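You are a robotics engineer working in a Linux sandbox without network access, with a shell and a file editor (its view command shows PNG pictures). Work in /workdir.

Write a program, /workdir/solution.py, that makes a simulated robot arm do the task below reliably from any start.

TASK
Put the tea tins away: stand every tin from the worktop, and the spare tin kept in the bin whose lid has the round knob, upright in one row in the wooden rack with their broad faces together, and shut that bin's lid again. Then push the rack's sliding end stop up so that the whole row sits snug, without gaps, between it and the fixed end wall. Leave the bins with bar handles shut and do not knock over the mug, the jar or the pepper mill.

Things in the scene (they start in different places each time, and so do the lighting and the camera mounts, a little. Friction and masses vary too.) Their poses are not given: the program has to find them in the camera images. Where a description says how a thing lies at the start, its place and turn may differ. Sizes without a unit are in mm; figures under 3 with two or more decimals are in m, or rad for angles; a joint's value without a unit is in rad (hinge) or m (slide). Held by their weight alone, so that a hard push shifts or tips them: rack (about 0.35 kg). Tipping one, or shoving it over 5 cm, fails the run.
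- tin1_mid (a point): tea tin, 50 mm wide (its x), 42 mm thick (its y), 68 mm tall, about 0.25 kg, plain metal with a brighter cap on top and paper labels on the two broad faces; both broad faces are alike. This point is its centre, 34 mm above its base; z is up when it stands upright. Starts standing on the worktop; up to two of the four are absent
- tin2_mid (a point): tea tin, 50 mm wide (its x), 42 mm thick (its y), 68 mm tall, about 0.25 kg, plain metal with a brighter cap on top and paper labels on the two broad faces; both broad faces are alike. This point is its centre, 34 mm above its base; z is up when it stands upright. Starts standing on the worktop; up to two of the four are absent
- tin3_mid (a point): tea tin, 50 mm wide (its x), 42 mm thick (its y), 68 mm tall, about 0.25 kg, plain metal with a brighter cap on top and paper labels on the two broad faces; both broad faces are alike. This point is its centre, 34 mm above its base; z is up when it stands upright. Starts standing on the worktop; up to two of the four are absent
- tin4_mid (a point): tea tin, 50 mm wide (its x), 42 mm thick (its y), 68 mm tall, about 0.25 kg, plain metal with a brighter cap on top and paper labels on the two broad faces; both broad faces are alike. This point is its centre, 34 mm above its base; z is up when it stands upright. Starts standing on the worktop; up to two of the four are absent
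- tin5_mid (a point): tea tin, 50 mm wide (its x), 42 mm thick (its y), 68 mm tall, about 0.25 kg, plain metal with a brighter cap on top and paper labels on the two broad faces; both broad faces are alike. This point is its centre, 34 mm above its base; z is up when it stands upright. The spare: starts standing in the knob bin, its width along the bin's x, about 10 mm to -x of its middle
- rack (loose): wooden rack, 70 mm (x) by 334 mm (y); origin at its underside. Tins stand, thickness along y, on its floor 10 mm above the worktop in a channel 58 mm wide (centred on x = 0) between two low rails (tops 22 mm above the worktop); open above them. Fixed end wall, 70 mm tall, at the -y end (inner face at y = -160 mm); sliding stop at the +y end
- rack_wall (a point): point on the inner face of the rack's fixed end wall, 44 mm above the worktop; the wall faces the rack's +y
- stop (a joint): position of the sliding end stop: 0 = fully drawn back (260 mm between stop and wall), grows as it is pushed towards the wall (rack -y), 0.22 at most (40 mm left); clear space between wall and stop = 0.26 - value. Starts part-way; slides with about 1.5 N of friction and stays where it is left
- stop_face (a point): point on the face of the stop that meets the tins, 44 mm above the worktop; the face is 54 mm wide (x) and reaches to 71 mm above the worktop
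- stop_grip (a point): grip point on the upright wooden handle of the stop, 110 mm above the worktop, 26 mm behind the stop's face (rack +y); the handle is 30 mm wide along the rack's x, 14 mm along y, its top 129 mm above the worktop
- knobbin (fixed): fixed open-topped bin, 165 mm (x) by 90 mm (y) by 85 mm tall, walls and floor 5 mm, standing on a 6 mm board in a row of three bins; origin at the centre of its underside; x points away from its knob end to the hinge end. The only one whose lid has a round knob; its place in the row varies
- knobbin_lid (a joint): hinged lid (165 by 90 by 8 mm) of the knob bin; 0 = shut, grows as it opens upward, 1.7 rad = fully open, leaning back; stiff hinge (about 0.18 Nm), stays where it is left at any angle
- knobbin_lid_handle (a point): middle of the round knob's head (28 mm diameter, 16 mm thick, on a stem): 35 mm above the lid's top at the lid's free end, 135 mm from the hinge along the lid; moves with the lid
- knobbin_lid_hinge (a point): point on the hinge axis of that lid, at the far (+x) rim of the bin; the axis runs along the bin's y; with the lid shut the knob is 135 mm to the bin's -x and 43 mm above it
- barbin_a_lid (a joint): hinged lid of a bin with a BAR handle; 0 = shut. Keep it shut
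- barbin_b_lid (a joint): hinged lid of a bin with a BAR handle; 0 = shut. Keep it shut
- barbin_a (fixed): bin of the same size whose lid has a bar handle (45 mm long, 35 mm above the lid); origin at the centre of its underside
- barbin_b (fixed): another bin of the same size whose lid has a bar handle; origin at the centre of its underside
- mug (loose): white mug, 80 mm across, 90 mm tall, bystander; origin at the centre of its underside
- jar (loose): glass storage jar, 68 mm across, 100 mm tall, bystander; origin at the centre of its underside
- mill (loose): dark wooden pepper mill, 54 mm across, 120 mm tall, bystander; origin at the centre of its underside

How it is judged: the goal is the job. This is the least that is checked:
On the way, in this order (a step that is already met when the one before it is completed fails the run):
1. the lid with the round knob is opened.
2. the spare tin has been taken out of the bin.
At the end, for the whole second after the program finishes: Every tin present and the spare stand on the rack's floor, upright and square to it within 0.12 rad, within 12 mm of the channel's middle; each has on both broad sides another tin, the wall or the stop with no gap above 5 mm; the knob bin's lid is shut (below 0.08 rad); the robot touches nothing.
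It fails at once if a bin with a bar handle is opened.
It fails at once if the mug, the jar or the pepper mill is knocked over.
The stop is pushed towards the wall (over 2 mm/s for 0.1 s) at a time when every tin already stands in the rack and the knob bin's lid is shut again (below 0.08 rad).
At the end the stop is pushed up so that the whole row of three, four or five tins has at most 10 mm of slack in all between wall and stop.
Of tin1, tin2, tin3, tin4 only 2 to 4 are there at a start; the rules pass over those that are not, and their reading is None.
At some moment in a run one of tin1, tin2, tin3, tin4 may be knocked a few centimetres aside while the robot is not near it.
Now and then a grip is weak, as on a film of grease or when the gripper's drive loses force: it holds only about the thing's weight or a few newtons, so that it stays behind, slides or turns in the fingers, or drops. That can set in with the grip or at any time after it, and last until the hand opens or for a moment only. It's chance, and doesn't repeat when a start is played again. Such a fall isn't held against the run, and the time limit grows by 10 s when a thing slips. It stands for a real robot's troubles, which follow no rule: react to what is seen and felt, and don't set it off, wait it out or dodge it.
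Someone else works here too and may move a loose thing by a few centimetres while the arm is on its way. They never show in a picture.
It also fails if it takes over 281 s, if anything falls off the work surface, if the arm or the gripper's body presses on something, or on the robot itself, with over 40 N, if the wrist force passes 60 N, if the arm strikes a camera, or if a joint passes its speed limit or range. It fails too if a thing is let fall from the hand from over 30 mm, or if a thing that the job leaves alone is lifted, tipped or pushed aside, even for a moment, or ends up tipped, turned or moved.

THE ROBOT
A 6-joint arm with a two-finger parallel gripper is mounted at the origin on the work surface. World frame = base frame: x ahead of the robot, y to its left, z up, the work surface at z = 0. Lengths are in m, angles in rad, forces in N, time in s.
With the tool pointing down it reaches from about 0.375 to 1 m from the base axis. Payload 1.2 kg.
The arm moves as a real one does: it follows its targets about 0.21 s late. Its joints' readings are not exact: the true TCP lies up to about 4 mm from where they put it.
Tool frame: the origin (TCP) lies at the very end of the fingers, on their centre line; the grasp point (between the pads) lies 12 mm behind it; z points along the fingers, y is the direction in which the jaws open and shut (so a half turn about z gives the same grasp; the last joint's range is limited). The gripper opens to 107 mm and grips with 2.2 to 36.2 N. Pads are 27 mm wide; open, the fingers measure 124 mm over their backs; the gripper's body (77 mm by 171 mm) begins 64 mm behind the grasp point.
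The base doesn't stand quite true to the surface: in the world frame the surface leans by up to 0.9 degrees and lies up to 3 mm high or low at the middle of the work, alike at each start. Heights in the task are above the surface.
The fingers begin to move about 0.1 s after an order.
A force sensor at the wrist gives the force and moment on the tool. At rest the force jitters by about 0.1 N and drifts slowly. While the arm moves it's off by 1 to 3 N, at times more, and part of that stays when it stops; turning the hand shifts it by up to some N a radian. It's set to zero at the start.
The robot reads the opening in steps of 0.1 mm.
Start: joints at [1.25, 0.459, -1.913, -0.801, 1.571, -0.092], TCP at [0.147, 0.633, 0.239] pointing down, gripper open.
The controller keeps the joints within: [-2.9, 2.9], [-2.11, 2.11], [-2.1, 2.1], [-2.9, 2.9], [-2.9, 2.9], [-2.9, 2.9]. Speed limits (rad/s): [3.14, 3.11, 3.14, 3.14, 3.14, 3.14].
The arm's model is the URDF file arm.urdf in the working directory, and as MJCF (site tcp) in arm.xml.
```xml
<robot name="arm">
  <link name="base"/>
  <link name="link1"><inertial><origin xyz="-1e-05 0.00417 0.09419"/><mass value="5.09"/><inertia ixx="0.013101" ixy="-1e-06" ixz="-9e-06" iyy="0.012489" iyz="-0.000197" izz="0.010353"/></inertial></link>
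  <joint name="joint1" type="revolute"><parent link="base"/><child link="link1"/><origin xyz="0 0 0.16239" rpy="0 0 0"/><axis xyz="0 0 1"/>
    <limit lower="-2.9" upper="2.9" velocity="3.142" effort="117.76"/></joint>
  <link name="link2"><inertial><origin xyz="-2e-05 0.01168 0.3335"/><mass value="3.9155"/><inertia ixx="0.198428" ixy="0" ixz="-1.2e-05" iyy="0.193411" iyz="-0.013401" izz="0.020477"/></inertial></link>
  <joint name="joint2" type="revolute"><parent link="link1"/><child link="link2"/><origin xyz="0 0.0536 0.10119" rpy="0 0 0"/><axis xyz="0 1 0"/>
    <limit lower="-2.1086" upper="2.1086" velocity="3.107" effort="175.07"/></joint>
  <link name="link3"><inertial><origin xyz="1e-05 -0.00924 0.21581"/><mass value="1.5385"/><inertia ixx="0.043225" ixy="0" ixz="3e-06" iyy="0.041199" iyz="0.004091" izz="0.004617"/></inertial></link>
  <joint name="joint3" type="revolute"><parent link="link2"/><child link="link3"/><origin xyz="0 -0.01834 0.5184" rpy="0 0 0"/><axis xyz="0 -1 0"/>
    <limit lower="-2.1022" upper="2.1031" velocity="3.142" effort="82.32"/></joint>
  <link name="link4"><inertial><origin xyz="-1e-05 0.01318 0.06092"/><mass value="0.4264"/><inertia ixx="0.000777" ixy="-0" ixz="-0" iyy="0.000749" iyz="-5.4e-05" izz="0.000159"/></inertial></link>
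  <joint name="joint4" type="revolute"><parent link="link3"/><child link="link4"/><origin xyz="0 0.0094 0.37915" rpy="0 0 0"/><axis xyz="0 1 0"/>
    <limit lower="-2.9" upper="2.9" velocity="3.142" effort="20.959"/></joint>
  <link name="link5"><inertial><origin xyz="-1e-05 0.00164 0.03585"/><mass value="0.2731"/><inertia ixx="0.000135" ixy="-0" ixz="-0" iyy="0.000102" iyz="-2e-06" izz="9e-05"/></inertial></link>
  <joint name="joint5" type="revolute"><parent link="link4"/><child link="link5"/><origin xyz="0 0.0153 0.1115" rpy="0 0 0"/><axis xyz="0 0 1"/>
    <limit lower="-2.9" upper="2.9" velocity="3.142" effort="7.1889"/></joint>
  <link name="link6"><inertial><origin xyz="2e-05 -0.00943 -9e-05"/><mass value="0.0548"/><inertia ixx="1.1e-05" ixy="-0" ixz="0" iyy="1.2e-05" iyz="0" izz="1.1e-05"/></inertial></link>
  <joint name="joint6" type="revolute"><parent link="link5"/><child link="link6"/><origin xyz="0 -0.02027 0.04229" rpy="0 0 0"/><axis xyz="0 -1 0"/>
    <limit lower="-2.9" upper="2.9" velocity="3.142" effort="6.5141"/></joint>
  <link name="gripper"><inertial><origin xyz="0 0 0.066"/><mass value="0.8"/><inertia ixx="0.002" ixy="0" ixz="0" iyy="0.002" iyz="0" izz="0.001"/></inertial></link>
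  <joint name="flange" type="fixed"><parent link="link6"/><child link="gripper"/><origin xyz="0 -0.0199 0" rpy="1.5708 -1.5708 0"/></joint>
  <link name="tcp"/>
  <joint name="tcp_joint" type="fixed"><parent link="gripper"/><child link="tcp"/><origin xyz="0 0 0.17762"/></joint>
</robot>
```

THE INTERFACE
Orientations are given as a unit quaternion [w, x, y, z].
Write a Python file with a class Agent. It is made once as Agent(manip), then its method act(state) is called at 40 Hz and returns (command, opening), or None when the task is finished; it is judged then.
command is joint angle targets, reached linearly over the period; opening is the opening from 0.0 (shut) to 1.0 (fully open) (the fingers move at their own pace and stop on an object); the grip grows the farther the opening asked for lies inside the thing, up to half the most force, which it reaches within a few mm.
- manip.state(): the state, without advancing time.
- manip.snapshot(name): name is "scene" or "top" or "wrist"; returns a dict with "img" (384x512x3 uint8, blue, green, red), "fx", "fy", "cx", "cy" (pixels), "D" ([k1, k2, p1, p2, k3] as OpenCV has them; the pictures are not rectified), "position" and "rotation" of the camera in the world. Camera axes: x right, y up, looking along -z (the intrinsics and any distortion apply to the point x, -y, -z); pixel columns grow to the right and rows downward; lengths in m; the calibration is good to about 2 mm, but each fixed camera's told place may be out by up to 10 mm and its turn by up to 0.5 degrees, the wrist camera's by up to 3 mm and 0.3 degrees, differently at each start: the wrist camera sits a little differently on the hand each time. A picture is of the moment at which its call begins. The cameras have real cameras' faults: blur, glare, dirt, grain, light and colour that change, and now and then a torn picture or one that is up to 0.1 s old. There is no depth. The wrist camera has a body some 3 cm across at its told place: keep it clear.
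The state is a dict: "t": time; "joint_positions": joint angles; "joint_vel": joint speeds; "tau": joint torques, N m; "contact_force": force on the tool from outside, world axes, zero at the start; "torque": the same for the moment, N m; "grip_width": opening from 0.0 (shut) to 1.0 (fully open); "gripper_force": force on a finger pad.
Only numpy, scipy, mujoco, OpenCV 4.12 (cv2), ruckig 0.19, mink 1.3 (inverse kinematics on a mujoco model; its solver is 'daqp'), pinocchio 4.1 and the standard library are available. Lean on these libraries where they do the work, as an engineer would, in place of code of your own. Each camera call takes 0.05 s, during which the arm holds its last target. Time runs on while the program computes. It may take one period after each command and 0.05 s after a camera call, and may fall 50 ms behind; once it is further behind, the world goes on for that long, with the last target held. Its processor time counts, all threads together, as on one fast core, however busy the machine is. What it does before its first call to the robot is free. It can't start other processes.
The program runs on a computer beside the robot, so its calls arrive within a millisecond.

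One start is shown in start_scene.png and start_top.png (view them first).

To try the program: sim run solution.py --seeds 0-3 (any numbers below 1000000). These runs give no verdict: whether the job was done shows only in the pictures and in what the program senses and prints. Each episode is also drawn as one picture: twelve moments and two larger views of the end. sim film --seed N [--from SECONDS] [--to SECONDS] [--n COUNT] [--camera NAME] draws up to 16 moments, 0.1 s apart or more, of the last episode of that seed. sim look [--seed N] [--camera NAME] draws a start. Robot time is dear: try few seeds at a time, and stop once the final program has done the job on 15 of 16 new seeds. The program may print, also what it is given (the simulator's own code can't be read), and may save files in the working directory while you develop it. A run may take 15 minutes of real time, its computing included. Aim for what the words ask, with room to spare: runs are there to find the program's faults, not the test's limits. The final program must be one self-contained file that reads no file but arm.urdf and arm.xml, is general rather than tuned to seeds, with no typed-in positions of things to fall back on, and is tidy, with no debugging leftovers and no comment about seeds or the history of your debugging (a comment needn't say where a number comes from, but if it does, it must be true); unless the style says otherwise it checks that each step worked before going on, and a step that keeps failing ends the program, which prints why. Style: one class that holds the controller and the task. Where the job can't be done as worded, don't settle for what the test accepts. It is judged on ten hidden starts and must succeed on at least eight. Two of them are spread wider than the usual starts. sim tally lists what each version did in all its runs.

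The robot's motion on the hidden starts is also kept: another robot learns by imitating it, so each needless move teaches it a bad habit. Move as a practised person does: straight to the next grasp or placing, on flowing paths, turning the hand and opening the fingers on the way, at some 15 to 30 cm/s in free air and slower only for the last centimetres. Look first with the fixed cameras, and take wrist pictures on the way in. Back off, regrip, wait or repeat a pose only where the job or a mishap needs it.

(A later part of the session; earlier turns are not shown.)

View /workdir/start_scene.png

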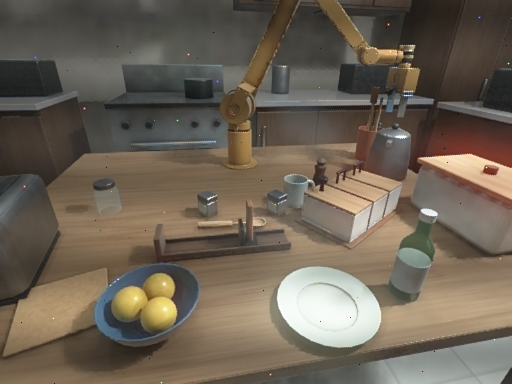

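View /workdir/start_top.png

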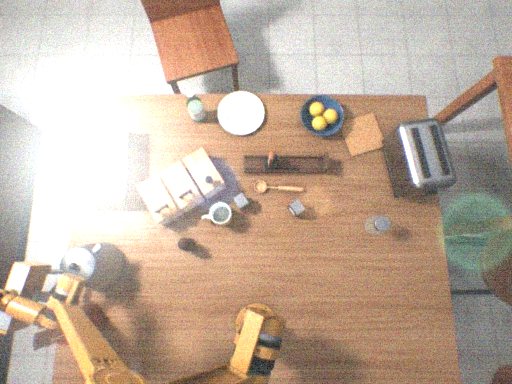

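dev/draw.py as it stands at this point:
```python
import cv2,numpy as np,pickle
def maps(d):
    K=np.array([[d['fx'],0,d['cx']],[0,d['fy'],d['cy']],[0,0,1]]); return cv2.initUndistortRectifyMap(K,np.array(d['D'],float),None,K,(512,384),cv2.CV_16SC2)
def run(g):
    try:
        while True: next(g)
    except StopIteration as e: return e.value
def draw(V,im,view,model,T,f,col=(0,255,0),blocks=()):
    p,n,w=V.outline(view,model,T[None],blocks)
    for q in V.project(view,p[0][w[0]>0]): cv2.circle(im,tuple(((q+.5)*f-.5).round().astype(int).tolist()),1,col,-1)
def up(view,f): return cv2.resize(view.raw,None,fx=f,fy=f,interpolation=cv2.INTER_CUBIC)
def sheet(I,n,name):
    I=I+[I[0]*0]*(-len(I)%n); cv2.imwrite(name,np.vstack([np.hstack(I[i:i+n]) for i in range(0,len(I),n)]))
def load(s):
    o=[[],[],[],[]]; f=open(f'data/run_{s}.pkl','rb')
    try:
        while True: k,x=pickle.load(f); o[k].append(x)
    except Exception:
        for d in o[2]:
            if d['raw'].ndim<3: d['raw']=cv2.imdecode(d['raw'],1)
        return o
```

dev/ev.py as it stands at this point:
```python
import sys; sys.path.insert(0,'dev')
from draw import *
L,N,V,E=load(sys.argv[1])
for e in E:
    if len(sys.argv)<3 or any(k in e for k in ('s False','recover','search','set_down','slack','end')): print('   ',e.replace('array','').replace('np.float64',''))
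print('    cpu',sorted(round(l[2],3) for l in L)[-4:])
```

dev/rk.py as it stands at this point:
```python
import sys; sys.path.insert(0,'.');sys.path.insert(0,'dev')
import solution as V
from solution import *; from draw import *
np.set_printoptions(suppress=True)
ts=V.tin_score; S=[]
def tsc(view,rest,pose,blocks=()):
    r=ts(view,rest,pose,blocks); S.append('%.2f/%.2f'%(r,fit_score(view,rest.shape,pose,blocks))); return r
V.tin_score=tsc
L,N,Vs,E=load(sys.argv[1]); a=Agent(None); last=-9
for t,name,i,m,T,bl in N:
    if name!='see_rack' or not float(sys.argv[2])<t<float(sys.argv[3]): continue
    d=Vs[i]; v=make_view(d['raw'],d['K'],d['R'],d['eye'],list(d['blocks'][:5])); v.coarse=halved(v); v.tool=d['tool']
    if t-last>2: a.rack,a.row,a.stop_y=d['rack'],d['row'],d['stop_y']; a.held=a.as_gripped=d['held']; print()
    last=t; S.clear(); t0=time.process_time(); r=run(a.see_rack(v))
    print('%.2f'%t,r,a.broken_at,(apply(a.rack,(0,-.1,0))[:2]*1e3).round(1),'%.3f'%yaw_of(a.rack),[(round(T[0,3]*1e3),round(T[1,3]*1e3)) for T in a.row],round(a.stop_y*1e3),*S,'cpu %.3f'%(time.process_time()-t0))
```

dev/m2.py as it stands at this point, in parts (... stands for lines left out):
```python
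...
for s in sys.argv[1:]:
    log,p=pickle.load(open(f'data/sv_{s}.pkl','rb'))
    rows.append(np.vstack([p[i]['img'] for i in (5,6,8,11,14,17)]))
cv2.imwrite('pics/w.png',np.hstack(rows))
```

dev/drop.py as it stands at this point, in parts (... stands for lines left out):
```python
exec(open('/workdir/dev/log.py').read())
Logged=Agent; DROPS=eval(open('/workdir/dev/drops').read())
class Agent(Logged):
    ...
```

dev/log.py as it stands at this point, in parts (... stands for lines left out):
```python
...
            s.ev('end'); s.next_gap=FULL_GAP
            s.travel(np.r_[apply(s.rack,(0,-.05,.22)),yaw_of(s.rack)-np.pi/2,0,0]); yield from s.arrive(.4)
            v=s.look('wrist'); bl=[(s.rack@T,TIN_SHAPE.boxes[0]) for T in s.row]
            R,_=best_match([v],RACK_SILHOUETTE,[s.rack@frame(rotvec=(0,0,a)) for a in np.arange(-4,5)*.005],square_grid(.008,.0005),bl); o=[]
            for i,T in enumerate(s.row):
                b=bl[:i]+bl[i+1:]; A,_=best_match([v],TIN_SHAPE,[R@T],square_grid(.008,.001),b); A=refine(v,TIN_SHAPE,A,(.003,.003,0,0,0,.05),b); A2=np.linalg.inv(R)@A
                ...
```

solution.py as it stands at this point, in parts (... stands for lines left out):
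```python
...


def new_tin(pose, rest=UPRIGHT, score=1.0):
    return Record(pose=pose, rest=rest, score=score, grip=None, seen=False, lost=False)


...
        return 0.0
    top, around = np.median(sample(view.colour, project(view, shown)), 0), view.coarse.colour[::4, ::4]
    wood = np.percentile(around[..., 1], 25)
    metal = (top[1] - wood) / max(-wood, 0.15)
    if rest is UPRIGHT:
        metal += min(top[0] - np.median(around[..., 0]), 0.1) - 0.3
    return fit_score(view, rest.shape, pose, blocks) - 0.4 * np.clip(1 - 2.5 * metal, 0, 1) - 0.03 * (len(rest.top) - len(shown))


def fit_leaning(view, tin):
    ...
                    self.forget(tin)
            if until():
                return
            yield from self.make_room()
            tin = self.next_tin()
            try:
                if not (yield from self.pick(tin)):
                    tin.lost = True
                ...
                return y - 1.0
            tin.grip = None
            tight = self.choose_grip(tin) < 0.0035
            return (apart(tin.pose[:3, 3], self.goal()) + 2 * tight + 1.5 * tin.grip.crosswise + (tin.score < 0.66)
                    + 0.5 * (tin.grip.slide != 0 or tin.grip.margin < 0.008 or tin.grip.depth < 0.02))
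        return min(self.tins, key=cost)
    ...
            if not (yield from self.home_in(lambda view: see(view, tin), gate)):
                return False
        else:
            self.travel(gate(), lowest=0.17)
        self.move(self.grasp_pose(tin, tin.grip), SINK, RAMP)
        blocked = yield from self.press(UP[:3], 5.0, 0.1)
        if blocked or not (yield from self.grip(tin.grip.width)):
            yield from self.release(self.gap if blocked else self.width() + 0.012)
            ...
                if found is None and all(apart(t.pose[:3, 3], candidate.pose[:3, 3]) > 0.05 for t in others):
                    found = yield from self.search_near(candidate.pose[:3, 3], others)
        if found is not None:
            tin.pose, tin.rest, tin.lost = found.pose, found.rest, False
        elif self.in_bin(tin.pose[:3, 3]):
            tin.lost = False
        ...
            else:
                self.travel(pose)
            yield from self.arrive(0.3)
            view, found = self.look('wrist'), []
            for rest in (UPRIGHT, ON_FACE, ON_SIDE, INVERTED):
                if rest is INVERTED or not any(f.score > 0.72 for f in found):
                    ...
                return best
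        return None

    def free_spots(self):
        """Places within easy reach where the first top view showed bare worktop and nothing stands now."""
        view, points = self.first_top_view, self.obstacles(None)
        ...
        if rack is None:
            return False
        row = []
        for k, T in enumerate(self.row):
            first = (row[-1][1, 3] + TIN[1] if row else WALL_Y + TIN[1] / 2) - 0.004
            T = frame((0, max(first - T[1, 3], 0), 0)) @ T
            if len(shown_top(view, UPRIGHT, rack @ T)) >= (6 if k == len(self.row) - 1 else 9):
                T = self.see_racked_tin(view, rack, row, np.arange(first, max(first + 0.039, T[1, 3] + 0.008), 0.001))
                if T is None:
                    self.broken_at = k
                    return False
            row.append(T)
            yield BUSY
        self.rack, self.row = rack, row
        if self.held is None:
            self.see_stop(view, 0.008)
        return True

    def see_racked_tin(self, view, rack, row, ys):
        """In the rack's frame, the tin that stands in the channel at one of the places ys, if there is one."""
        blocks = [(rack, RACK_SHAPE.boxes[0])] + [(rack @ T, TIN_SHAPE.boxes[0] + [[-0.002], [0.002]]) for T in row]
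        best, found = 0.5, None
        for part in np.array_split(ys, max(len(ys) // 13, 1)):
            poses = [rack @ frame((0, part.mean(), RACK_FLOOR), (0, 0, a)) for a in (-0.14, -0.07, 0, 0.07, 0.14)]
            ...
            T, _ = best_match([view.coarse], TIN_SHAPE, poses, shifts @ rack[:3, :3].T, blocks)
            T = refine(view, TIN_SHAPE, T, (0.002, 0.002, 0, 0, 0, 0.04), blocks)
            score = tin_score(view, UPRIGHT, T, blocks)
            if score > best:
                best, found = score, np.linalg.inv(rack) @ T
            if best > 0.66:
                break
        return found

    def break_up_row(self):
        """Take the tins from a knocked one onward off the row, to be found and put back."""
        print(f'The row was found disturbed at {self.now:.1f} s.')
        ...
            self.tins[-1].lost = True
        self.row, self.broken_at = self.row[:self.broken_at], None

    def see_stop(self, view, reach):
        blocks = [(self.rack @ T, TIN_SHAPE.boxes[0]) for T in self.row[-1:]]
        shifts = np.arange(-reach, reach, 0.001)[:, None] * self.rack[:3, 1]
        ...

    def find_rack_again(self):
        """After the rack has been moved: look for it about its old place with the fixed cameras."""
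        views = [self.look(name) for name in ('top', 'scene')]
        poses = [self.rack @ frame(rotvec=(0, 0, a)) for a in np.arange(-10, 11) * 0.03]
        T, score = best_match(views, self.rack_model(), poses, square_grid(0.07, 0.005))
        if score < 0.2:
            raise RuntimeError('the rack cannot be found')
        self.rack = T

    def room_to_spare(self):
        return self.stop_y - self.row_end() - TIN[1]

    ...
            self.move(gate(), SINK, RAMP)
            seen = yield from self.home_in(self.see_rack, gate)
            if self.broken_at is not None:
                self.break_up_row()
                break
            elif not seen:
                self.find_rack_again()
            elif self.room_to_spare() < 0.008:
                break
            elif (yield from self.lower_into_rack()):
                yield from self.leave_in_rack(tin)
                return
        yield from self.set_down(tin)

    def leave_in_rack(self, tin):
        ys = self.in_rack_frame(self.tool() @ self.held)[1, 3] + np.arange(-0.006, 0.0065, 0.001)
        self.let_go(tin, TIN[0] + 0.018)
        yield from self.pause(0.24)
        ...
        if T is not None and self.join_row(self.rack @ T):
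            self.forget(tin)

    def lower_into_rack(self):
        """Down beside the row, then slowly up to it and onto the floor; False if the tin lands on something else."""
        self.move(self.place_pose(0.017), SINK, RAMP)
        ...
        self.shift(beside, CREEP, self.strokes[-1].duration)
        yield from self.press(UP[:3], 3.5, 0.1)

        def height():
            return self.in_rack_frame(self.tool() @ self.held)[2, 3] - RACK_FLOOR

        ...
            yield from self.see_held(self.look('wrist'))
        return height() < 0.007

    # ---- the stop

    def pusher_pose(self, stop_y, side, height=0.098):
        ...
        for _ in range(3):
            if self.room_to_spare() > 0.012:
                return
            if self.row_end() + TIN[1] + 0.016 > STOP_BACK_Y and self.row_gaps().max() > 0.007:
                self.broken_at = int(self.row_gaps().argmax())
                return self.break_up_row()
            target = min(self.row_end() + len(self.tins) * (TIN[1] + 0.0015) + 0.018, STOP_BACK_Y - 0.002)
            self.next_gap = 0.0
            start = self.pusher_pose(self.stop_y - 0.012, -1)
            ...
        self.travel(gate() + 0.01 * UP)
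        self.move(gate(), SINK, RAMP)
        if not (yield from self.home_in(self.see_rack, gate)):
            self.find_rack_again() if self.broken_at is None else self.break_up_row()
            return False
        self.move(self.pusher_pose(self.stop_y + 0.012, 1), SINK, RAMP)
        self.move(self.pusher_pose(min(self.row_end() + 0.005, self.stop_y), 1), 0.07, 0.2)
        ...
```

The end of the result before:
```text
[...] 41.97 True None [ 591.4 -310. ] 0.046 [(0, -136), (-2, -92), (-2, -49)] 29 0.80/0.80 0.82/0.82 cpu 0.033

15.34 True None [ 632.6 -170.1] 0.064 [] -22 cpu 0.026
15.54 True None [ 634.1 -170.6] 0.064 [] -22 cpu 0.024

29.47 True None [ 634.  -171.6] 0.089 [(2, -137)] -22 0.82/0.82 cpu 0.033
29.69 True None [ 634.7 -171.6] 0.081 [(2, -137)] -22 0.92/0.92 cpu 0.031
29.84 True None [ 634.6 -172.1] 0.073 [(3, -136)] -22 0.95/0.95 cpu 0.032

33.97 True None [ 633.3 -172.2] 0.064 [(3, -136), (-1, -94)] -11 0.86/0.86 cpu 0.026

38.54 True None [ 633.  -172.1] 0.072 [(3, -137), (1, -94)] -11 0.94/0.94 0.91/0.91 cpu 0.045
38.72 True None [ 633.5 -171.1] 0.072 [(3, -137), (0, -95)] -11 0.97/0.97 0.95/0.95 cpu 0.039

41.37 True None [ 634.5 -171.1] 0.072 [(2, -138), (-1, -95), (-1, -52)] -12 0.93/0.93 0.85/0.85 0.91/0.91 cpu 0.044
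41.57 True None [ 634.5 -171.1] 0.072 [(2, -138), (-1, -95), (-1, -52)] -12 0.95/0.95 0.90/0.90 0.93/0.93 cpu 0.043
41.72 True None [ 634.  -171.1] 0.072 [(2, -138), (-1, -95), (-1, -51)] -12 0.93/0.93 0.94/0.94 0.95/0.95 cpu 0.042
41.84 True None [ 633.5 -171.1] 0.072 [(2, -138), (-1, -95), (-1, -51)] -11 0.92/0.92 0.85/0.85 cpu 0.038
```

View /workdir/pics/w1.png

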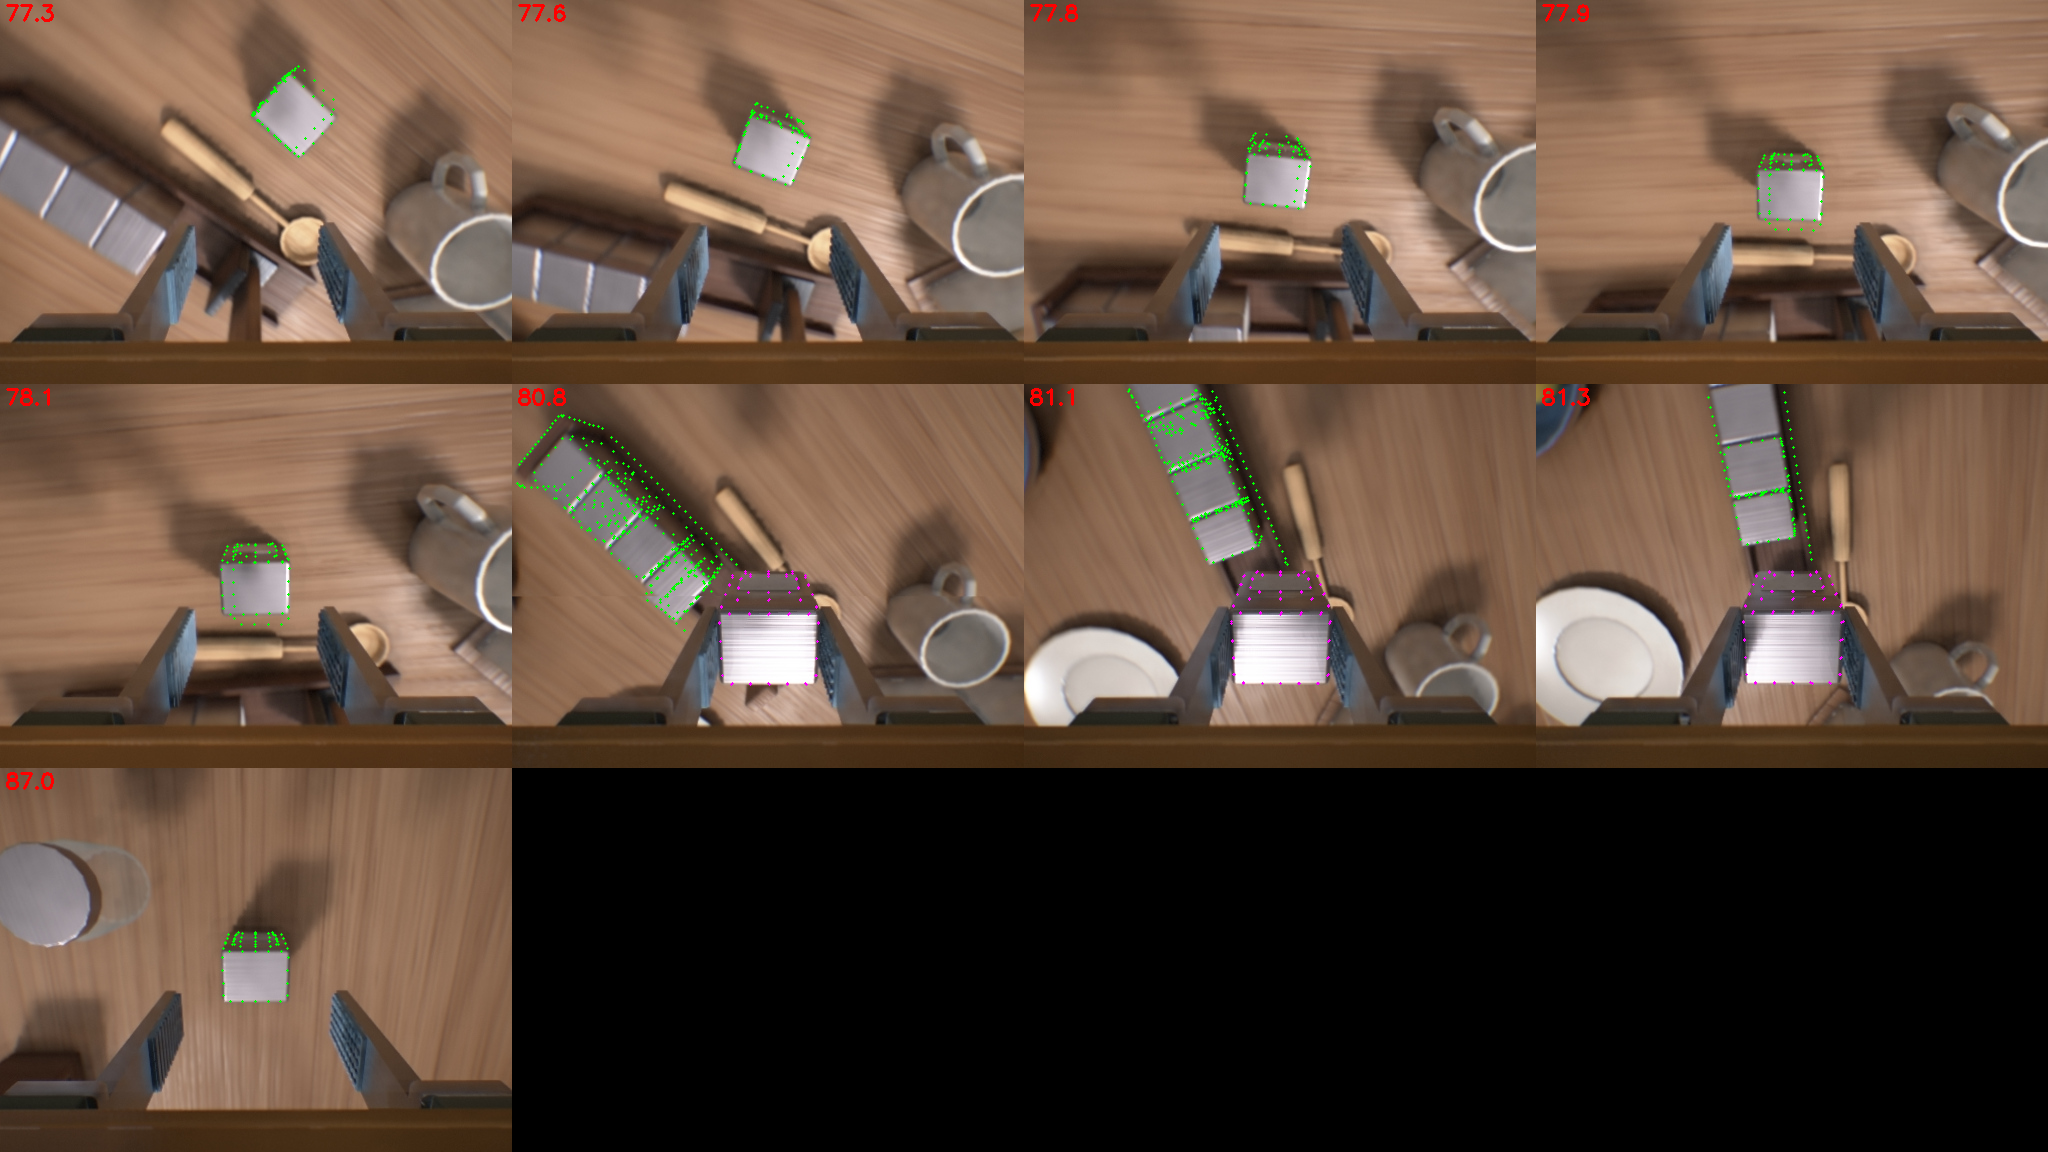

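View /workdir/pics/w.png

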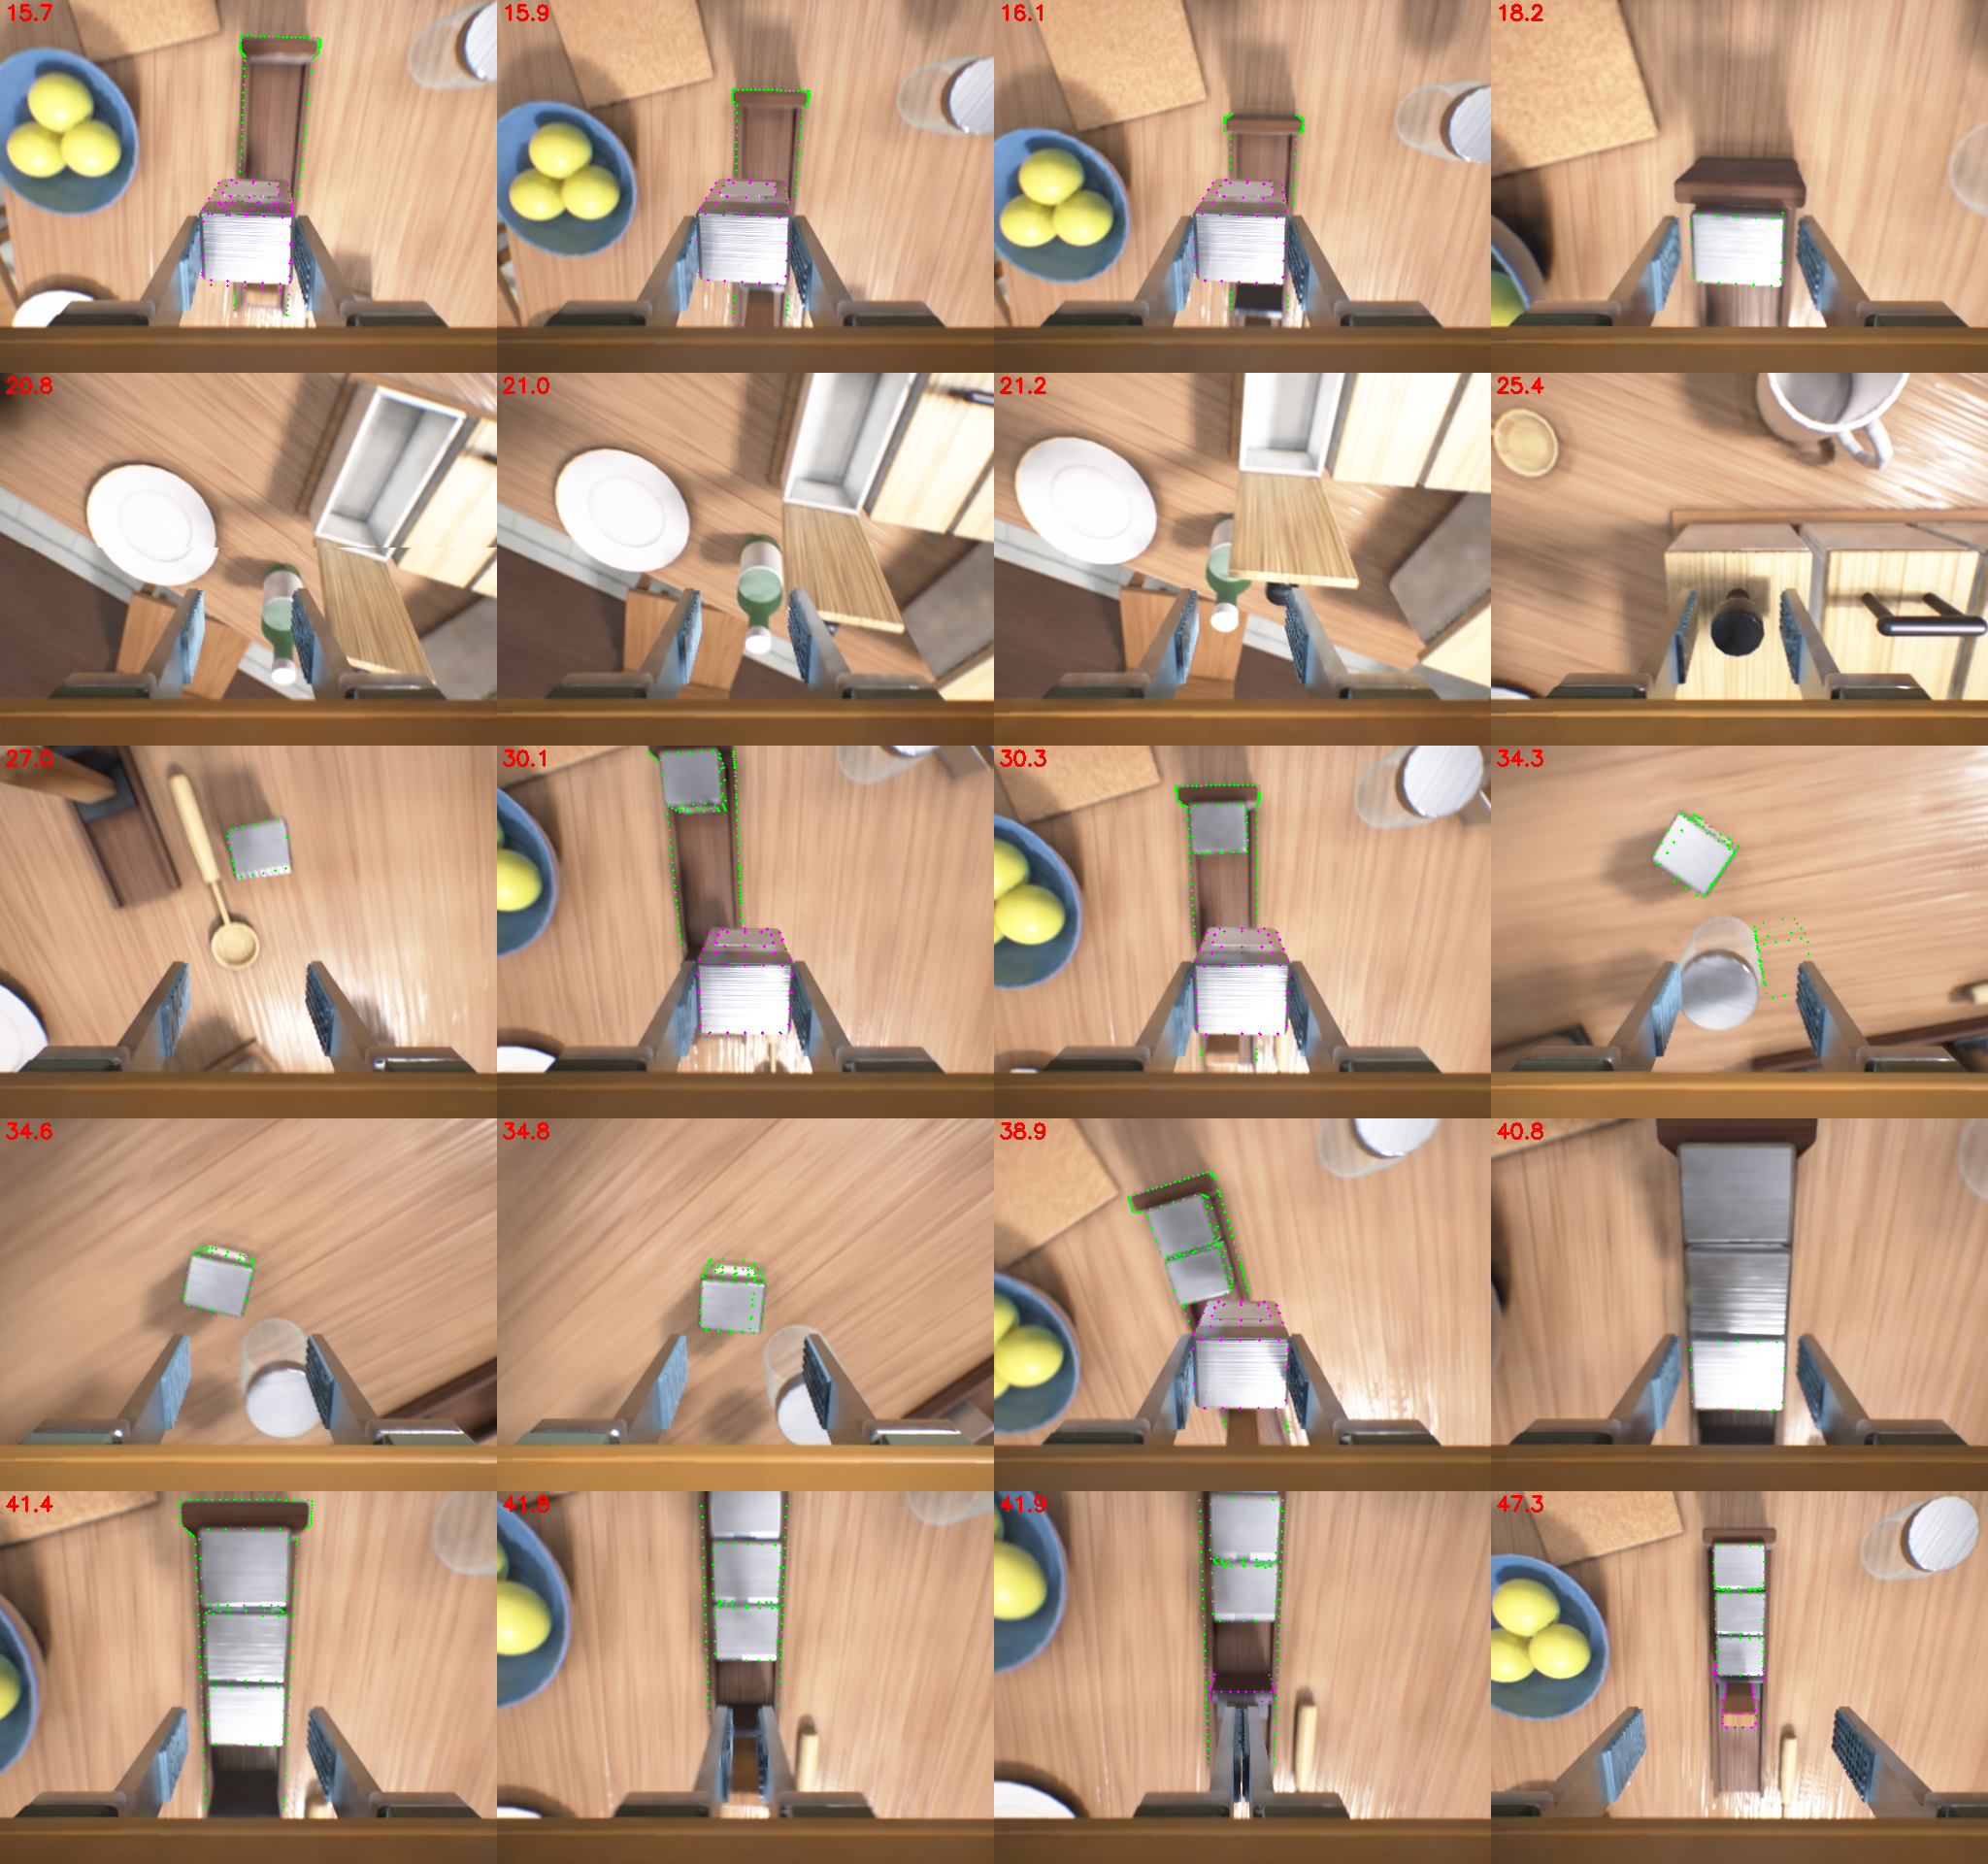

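```bash
cd /workdir; export OPENBLAS_NUM_THREADS=1; cat > /tmp/v.py <<'E'
import sys; sys.path.insert(0,'.');sys.path.insert(0,'dev')
from solution import *; from draw import *
L,N,Vs,E=load(913); I=[]
for d in Vs:
    if 19<d['t']<23.1 or 46.5<d['t']<48.3: print(d['t'],d['tool'][:3,3]); I.append(d['raw'])
sheet(I[:6],3,'pics/w.png')
for t,n,i,m,T,b in N:
    if 19<t<23.1 and n=='spot_tins':
        d=Vs[i]; v=make_view(d['raw'],d['K'],d['R'],d['eye'],b); s=fit_score(v,Record(**m),T)
        if s>.45: print(i,np.round(m['boxes'][0][1],3),T[:3,3].round(3),round(s,2))
E
python /tmp/v.py;  python dev/ev.py 913 | cut -c1-170 | sed -n 1,20p
```

View /workdir/pics/w.png

```text
19.0333 [ 0.58160106 -0.13991565  0.20770699]
20.1583 [ 0.59095837 -0.16981648  0.13580113]
21.7333 [ 0.58810507 -0.11001718  0.19874277]
46.5333 [ 0.48868808 -0.10879801  0.0820999 ]
46.7083 [ 0.48941207 -0.10962866  0.08180994]
47.8083 [ 0.48943623 -0.11003335  0.12425231]
21 [0.023 0.019 0.067] [ 0.647 -0.073 -0.   ] 0.66
21 [0.023 0.019 0.067] [ 0.646 -0.123 -0.   ] 0.56
21 [0.019 0.032 0.049] [ 0.648 -0.086 -0.   ] 0.62
21 [0.019 0.032 0.049] [ 0.649 -0.086 -0.   ] 0.61
21 [0.019 0.032 0.049] [ 0.519 -0.066  0.   ] 0.48
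21 [0.019 0.032 0.049] [ 0.52  -0.061  0.   ] 0.45
21 [0.019 0.032 0.049] [ 0.605 -0.215  0.009] 0.51
21 [0.019 0.032 0.049] [ 0.605 -0.215  0.009] 0.52
21 [0.019 0.032 0.049] [ 0.649 -0.132 -0.   ] 0.52
21 [0.019 0.032 0.049] [ 0.649 -0.131 -0.   ] 0.53
21 [0.023 0.019 0.067] [ 0.646 -0.075 -0.   ] 0.66
21 [0.023 0.019 0.067] [ 0.647 -0.124 -0.   ] 0.55
22 [0.023 0.019 0.067] [ 0.439 -0.181 -0.   ] 0.74
22 [0.023 0.019 0.067] [ 0.601 -0.061  0.01 ] 0.47
22 [0.023 0.019 0.067] [ 0.455 -0.055  0.   ] 0.61
22 [0.023 0.019 0.067] [ 0.49  -0.107 -0.   ] 0.62
22 [0.023 0.032 0.041] [ 0.442 -0.278 -0.001] 0.46
22 [0.023 0.032 0.041] [ 0.444 -0.037  0.   ] 0.46
22 [0.023 0.032 0.041] [ 0.444 -0.037  0.   ] 0.48
22 [0.023 0.032 0.041] [ 0.431 -0.182 -0.   ] 0.48
22 [0.019 0.032 0.049] [ 0.478 -0.108 -0.   ] 0.77
22 [0.019 0.032 0.049] [ 0.478 -0.108 -0.   ] 0.65
22 [0.019 0.032 0.049] [ 0.445 -0.04   0.   ] 0.46
22 [0.019 0.032 0.049] [ 0.446 -0.04   0.   ] 0.52
22 [0.019 0.032 0.049] [ 0.436 -0.178 -0.   ] 0.47
22 [0.019 0.032 0.049] [ 0.436 -0.178 -0.   ] 0.51
22 [0.023 0.019 0.067] [ 0.439 -0.181 -0.   ] 0.72
22 [0.023 0.019 0.067] [ 0.601 -0.06   0.01 ] 0.47
22 [0.023 0.019 0.067] [ 0.455 -0.055  0.   ] 0.59
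22 [0.023 0.019 0.067] [ 0.49  -0.106 -0.   ] 0.63
    4.91 home_in 2.57s True 
    8.76 swing_lid 6.43s None 1.67
    11.13 home_in 2.38s True 
    12.43 pick 3.67s True ({'crosswise': False, 'width': 0.05, 'lean': 0.0, 'depth': 0.022, 'margin': 0.008, 'slide': 0}, ([0.05 , 0.042, 0.068]))
    14.38 home_in 0.85s True 
    15.68 pick 2.15s True ({'crosswise': False, 'width': 0.05, 'lean': 0.0, 'depth': 0.022, 'margin': 0.008, 'slide': 0}, ([0.05 , 0.042, 0.068]))
    23.03 search_near (([0.05 , 0.042, 0.068]), False, np.float32(0.65), ([ 0.427, -0.054,  0.008]), (0.45))
    23.03 recover 3.88s None 
    25.56 home_in 2.52s True 
    29.66 swing_lid 6.62s None 0.0
    32.56 home_in 2.90s True 
    33.78 pick 4.12s True ({'crosswise': False, 'width': 0.05, 'lean': 0.0, 'depth': 0.022, 'margin': 0.008, 'slide': 0}, ([0.05 , 0.042, 0.068]))
    35.38 home_in 1.60s True 
    37.01 press 1.62s True 
    37.01 lower_into_rack 1.62s True ('base', ([   0. , -138.4,    9.4]), 'held', ([ 0.2, -0.4, 46.5]), ([ 0.001, -0.005]))
    37.26 place 3.48s None (([   0.5, -138.6]), 'stop', (52.0))
    39.16 home_in 1.90s True 
    40.36 pick 3.10s True ({'crosswise': False, 'width': 0.05, 'lean': 0.0, 'depth': 0.022, 'margin': 0.008, 'slide': 0}, ([0.05 , 0.042, 0.068]))
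    42.31 home_in 1.95s True 
    43.93 press 1.62s True
```

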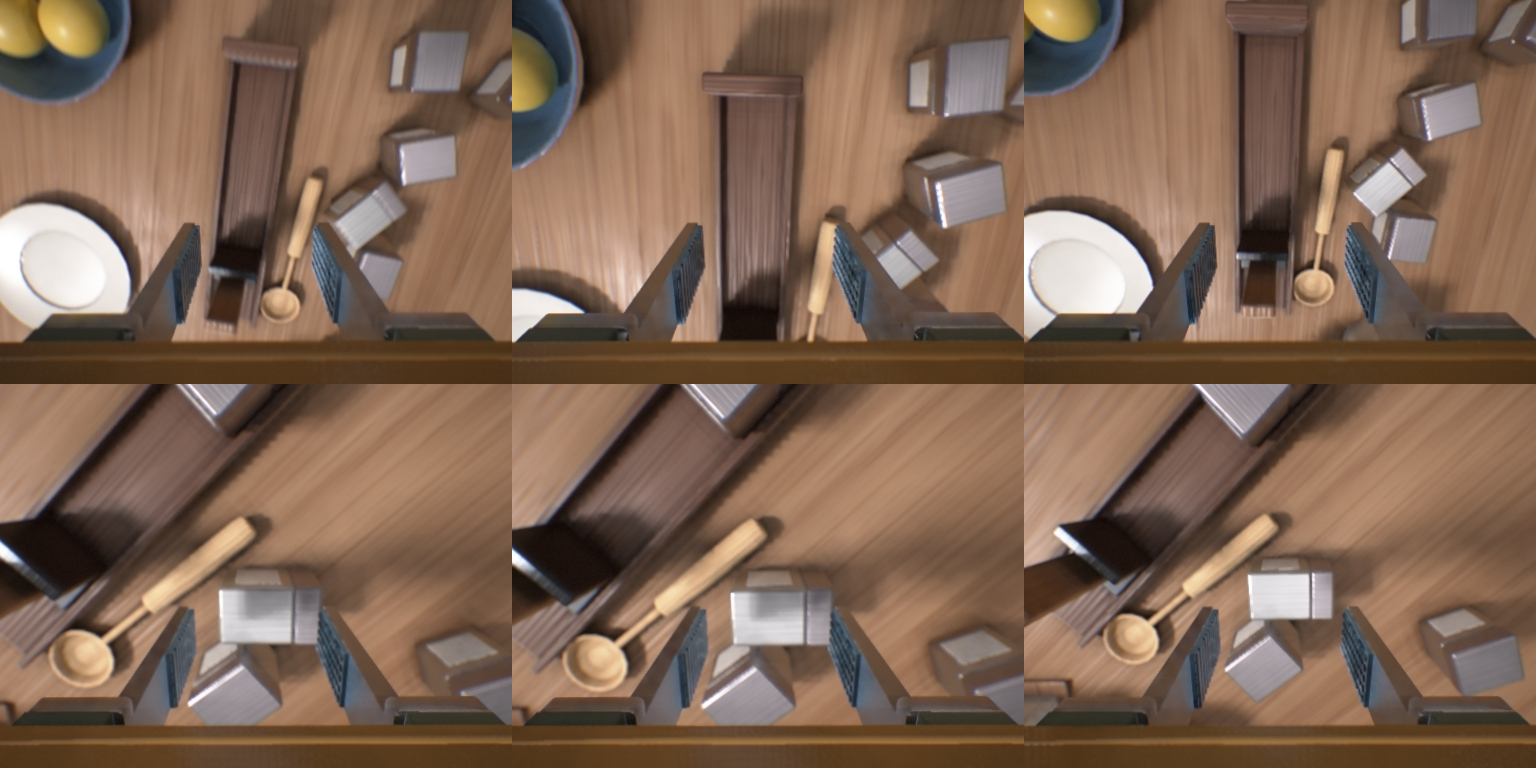

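```bash
cd /workdir; export OPENBLAS_NUM_THREADS=1; cat > /tmp/p.py <<'E'
exec(open('dev/ed.py').read())
rep("""    metal = (top[1] - wood) / max(-wood, 0.15)
    if rest is UPRIGHT:
        metal += min(top[0] - np.median(around[..., 0]), 0.1) - 0.3
    return fit_score(view, rest.shape, pose, blocks) - 0.4 * np.clip(1 - 2.5 * metal, 0, 1) - 0.03 * (len(rest.top) - len(shown))
""","""    metal = (top[1] - wood) / max(-wood, 0.15) + min(top[0] - np.median(around[..., 0]), 0.1)
    doubt = 0.4 * np.clip((1.0 if rest is ON_FACE else 1.75) - 2.5 * metal, 0, 1) + 0.06 * (rest is INVERTED)
    return fit_score(view, rest.shape, pose, blocks) - doubt - 0.03 * (len(rest.top) - len(shown))


def unclaimed(sightings, known):
    \"\"\"The best sighting at each place, best first, less the one that each known tin accounts for.\"\"\"
    kept = []
    for seen in sorted(sightings, key=lambda s: -s.score):
        if all(apart(seen.pose[:3, 3], k.pose[:3, 3]) > 0.035 for k in kept):
            kept.append(seen)
    for tin in known:
        distances = [apart(tin.pose[:3, 3], k.pose[:3, 3]) + 0.04 * (k.rest is not tin.rest) for k in kept]
        if min(distances, default=1.0) < 0.05:
            del kept[np.argmin(distances)]
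    return kept
""")
between("            view, found = self.look('wrist'), []","    def free_spots","""            view, sightings, found = self.look('wrist'), [], []
            for rest in (UPRIGHT, ON_FACE, ON_SIDE, INVERTED):
                if rest is INVERTED or not found or found[0].score < 0.72:
                    sightings += yield from self.spot_tins(view, centre, rest, 3 if back == 0 else 5)
                    found = unclaimed(sightings, others)
            if found and found[0].score < 0.72:
                for f in found[:3]:
                    yield from fit_leaning(view, f)
            best = max(found, key=lambda f: f.score, default=None)
            if best and best.score > (0.62 if back == 0 else 0.5):
                return best
        return None

""")
rep("tin.pose, tin.rest, tin.lost = found.pose, found.rest, False","tin.pose, tin.rest, tin.lost, tin.found_at = found.pose, found.rest, False, self.now")
rep("grip=None, seen=False, lost=False)","grip=None, seen=False, lost=False, found_at=0.0)")
rep("""        else:
            self.travel(gate(), lowest=0.17)
""","""        elif self.now - tin.found_at < 1.0:
            self.travel(gate(), lowest=0.17)
        else:
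            return False          # a fallen tin is only taken straight after a look at it
""")
rep("""            return (apart(tin.pose[:3, 3], self.goal()) + 2 * tight""","""            return (apart(tin.pose[:3, 3], self.goal()) + 2 * tight - (self.now - tin.found_at < 1.0)""")
rep("""            yield from self.make_room()
            tin = self.next_tin()
""","""            if self.row_end() + TIN[1] + 0.016 > STOP_BACK_Y and self.row_gaps().max() > 0.007:
                self.break_up_row(self.row_gaps().argmax())
                continue
            yield from self.make_room()
            tin = self.next_tin()
""")
rep('''            if self.row_end() + TIN[1] + 0.016 > STOP_BACK_Y and self.row_gaps().max() > 0.007:
                self.broken_at = int(self.row_gaps().argmax())
                return self.break_up_row()
''','')
between("    def break_up_row(","    def see_stop",'''    def break_up_row(self, first):
        """Take the tins from a knocked one onward off the row, to be found and put back."""
        print(f'The row was found disturbed at {self.now:.1f} s.')
        for T in self.row[first:]:
            self.tins.append(new_tin(self.rack @ T))
            self.tins[-1].lost = True
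        self.row = self.row[:first]

''')
rep("""                self.break_up_row()
                break""","""                self.break_up_row(self.broken_at)
                break""")
rep("""            self.find_rack_again() if self.broken_at is None else self.break_up_row()
""","""            if self.broken_at is None:
                yield from self.find_rack_again()
            else:
                self.break_up_row(self.broken_at)
""")
rep("""            elif not seen:
                self.find_rack_again()
""","""            elif not seen:
                yield from self.find_rack_again()
""")
rep("""                yield from self.leave_in_rack(tin)
                return
""","""                yield from self.leave_in_rack(tin)
                return
            elif self.held_height() > 0.03:       # something stands in the way
                self.break_up_row(-1)
                break
""")
between("        def height():","    # ---- the stop","""        if self.held_height() > 0.005:
            yield from self.see_held(self.look('wrist'))
        return self.held_height() < 0.007

    def held_height(self):
        return self.in_rack_frame(self.tool() @ self.held)[2, 3] - RACK_FLOOR

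""")
between("        views = [self.look(name) for name in ('top', 'scene')]\n        poses","    def room_to_spare","""        views, model, fits = [self.look(name) for name in ('top', 'scene')], self.rack_model(), []
        for turn in np.arange(-10, 11) * 0.03:
            fits.append(best_match(views, model, [self.rack @ frame(rotvec=(0, 0, turn))], square_grid(0.07, 0.005)))
            yield BUSY
        self.rack, score = max(fits, key=lambda fit: fit[1])
        if score < 0.2:
            raise RuntimeError('the rack cannot be found')

""")
between("        row = []\n","        self.rack, self.row = rack, row","""        row = []
        for k, T in enumerate(self.row):
            last = k == len(self.row) - 1
            first = (row[-1][1, 3] + TIN[1] if row else WALL_Y + TIN[1] / 2) - 0.004
            if len(shown_top(view, UPRIGHT, rack @ T)) >= (6 if last else 9) or first > T[1, 3]:
                # It may have slid; but a tin with a neighbour behind it is not sought as far as that one.
                reach = max(T[1, 3] + 0.008, first + 0.039 if last else min(first, T[1, 3]) + 0.026)
                T = self.see_racked_tin(view, rack, row, np.arange(first, max(reach, first + 0.012), 0.001))
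                if T is None:
                    self.broken_at = k
                    return False
            row.append(T)
            yield BUSY
""")
rep("""            if score > best:
                best, found = score, np.linalg.inv(rack) @ T
""","""            if score > max(best, 0.5 if part[0] == ys[0] else 0.6):
                best, found = score, np.linalg.inv(rack) @ T
""")
rep("best, found = 0.5, None","best, found = 0.0, None")
rep("max(best, 0.5 if part[0]","max(best, 0.45 if part[0]")
save()
s=open('dev/log.py').read()
s=s.replace("R,_=best_match([v],RACK_SILHOUETTE,[s.rack@frame(rotvec=(0,0,a)) for a in np.arange(-4,5)*.005],square_grid(.008,.0005),bl); o=[]","R=yield from s.fit_rack(v); o=[]")
open('dev/log.py','w').write(s)
E
python /tmp/p.py; python dev/rk.py 913 78 88; python dev/rk.py 902 50 57;python dev/rk.py 911 40 44; for s in 0 4 8 11 18 45; do python dev/rk.py $s 0 200 | grep False; done; grep -n "def lower_into_rack" -A22 solution.py
```

```text

80.96 True None [ 606.6 -190.2] 0.009 [(-5, -137), (-5, -99), (-4, -55), (-4, -9)] 71 0.47/0.47 0.31/0.31 0.50/0.50 0.10/0.10 0.69/0.69 0.57/0.57 0.42/0.42 -0.04/0.02 cpu 0.074
81.21 True None [ 608.3 -190.1] 0.043 [(-5, -137), (-6, -97), (-4, -53), (-2, -11)] 71 0.68/0.68 0.86/0.86 0.86/0.86 cpu 0.050
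81.38 True None [ 604.7 -190.2] 0.018 [(-5, -137), (-6, -97), (-2, -52), (0, -11)] 71 0.95/0.95 0.94/0.94 cpu 0.042

55.28 True None [ 586.7 -326.2] -0.124 [(-1, -137), (-3, -87)] 1 0.81/0.81 0.86/0.86 cpu 0.044
55.51 True None [ 587.2 -326.2] -0.124 [(1, -137), (-2, -87)] 1 0.86/0.86 0.76/0.76 cpu 0.044
55.66 True None [ 587.9 -326.2] -0.132 [(1, -137), (-3, -86)] 1 0.87/0.87 0.80/0.80 cpu 0.039
55.81 True None [ 588.7 -326.3] -0.124 [(0, -137), (-3, -87)] 1 0.90/0.90 0.78/0.78 cpu 0.040
55.96 True None [ 588.7 -326.3] -0.124 [(0, -137), (-3, -88)] 1 0.91/0.91 0.78/0.78 cpu 0.041
56.11 True None [ 589.1 -326.4] -0.124 [(0, -137), (-3, -87)] 1 0.92/0.92 0.75/0.75 cpu 0.040
56.26 True None [ 588.2 -326.3] -0.099 [(0, -137), (-2, -87)] 1 0.93/0.93 0.79/0.79 cpu 0.038

42.73 False 2 [ 657.8 -206.2] 0.102 [(0, -138), (2, -95), (0, -52)] 28 0.72/0.72 0.70/0.70 -0.09/0.31 0.16/0.25 0.00/0.78 cpu 0.056
42.92 False 2 [ 657.8 -206.2] 0.102 [(0, -138), (2, -95), (0, -52)] 28 0.87/0.87 0.87/0.87 0.24/0.64 0.06/0.15 0.00/0.60 cpu 0.055
43.08 False 2 [ 657.8 -206.2] 0.102 [(0, -138), (2, -95), (0, -52)] 28 0.94/0.94 0.18/0.58 0.11/0.20 0.00/0.51 cpu 0.044
43.23 False 2 [ 657.8 -206.2] 0.102 [(0, -138), (2, -95), (0, -52)] 28 0.94/0.94 0.36/0.76 0.20/0.26 0.00/0.52 cpu 0.043
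1444:    def lower_into_rack(self):
1445-        """Down beside the row, then slowly up to it and onto the floor; False if the tin lands on something else."""
1446-        self.move(self.place_pose(0.017), SINK, RAMP)
1447-        if self.row_end() - WALL_Y - len(self.row) * (TIN[1] + 0.001) > 0.008:
1448-            # A knocked tin has left a gap: slide it back with the one in the hand.
1449-            if (yield from self.press(UP[:3], 3.5, 0.0)):
1450-                return False
1451-            self.close_up_row(0.001)
1452-            self.move(self.place_pose(0.017, 0.0), 0.05)
1453-            yield from self.press(self.rack[:3, 1], 12.0, 0.0)
1454-        beside = self.place_pose(0.017, 0.0005) - self.goal()
1455-        self.shift(-0.022 * UP, CREEP, RAMP)
1456-        self.shift(beside, CREEP, self.strokes[-1].duration)
1457-        yield from self.press(UP[:3], 3.5, 0.1)
1458-
1459-        if self.held_height() > 0.005:
1460-            yield from self.see_held(self.look('wrist'))
1461-        return self.held_height() < 0.007
1462-
1463-    def held_height(self):
1464-        return self.in_rack_frame(self.tool() @ self.held)[2, 3] - RACK_FLOOR
1465-
1466-    # ---- the stop
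```

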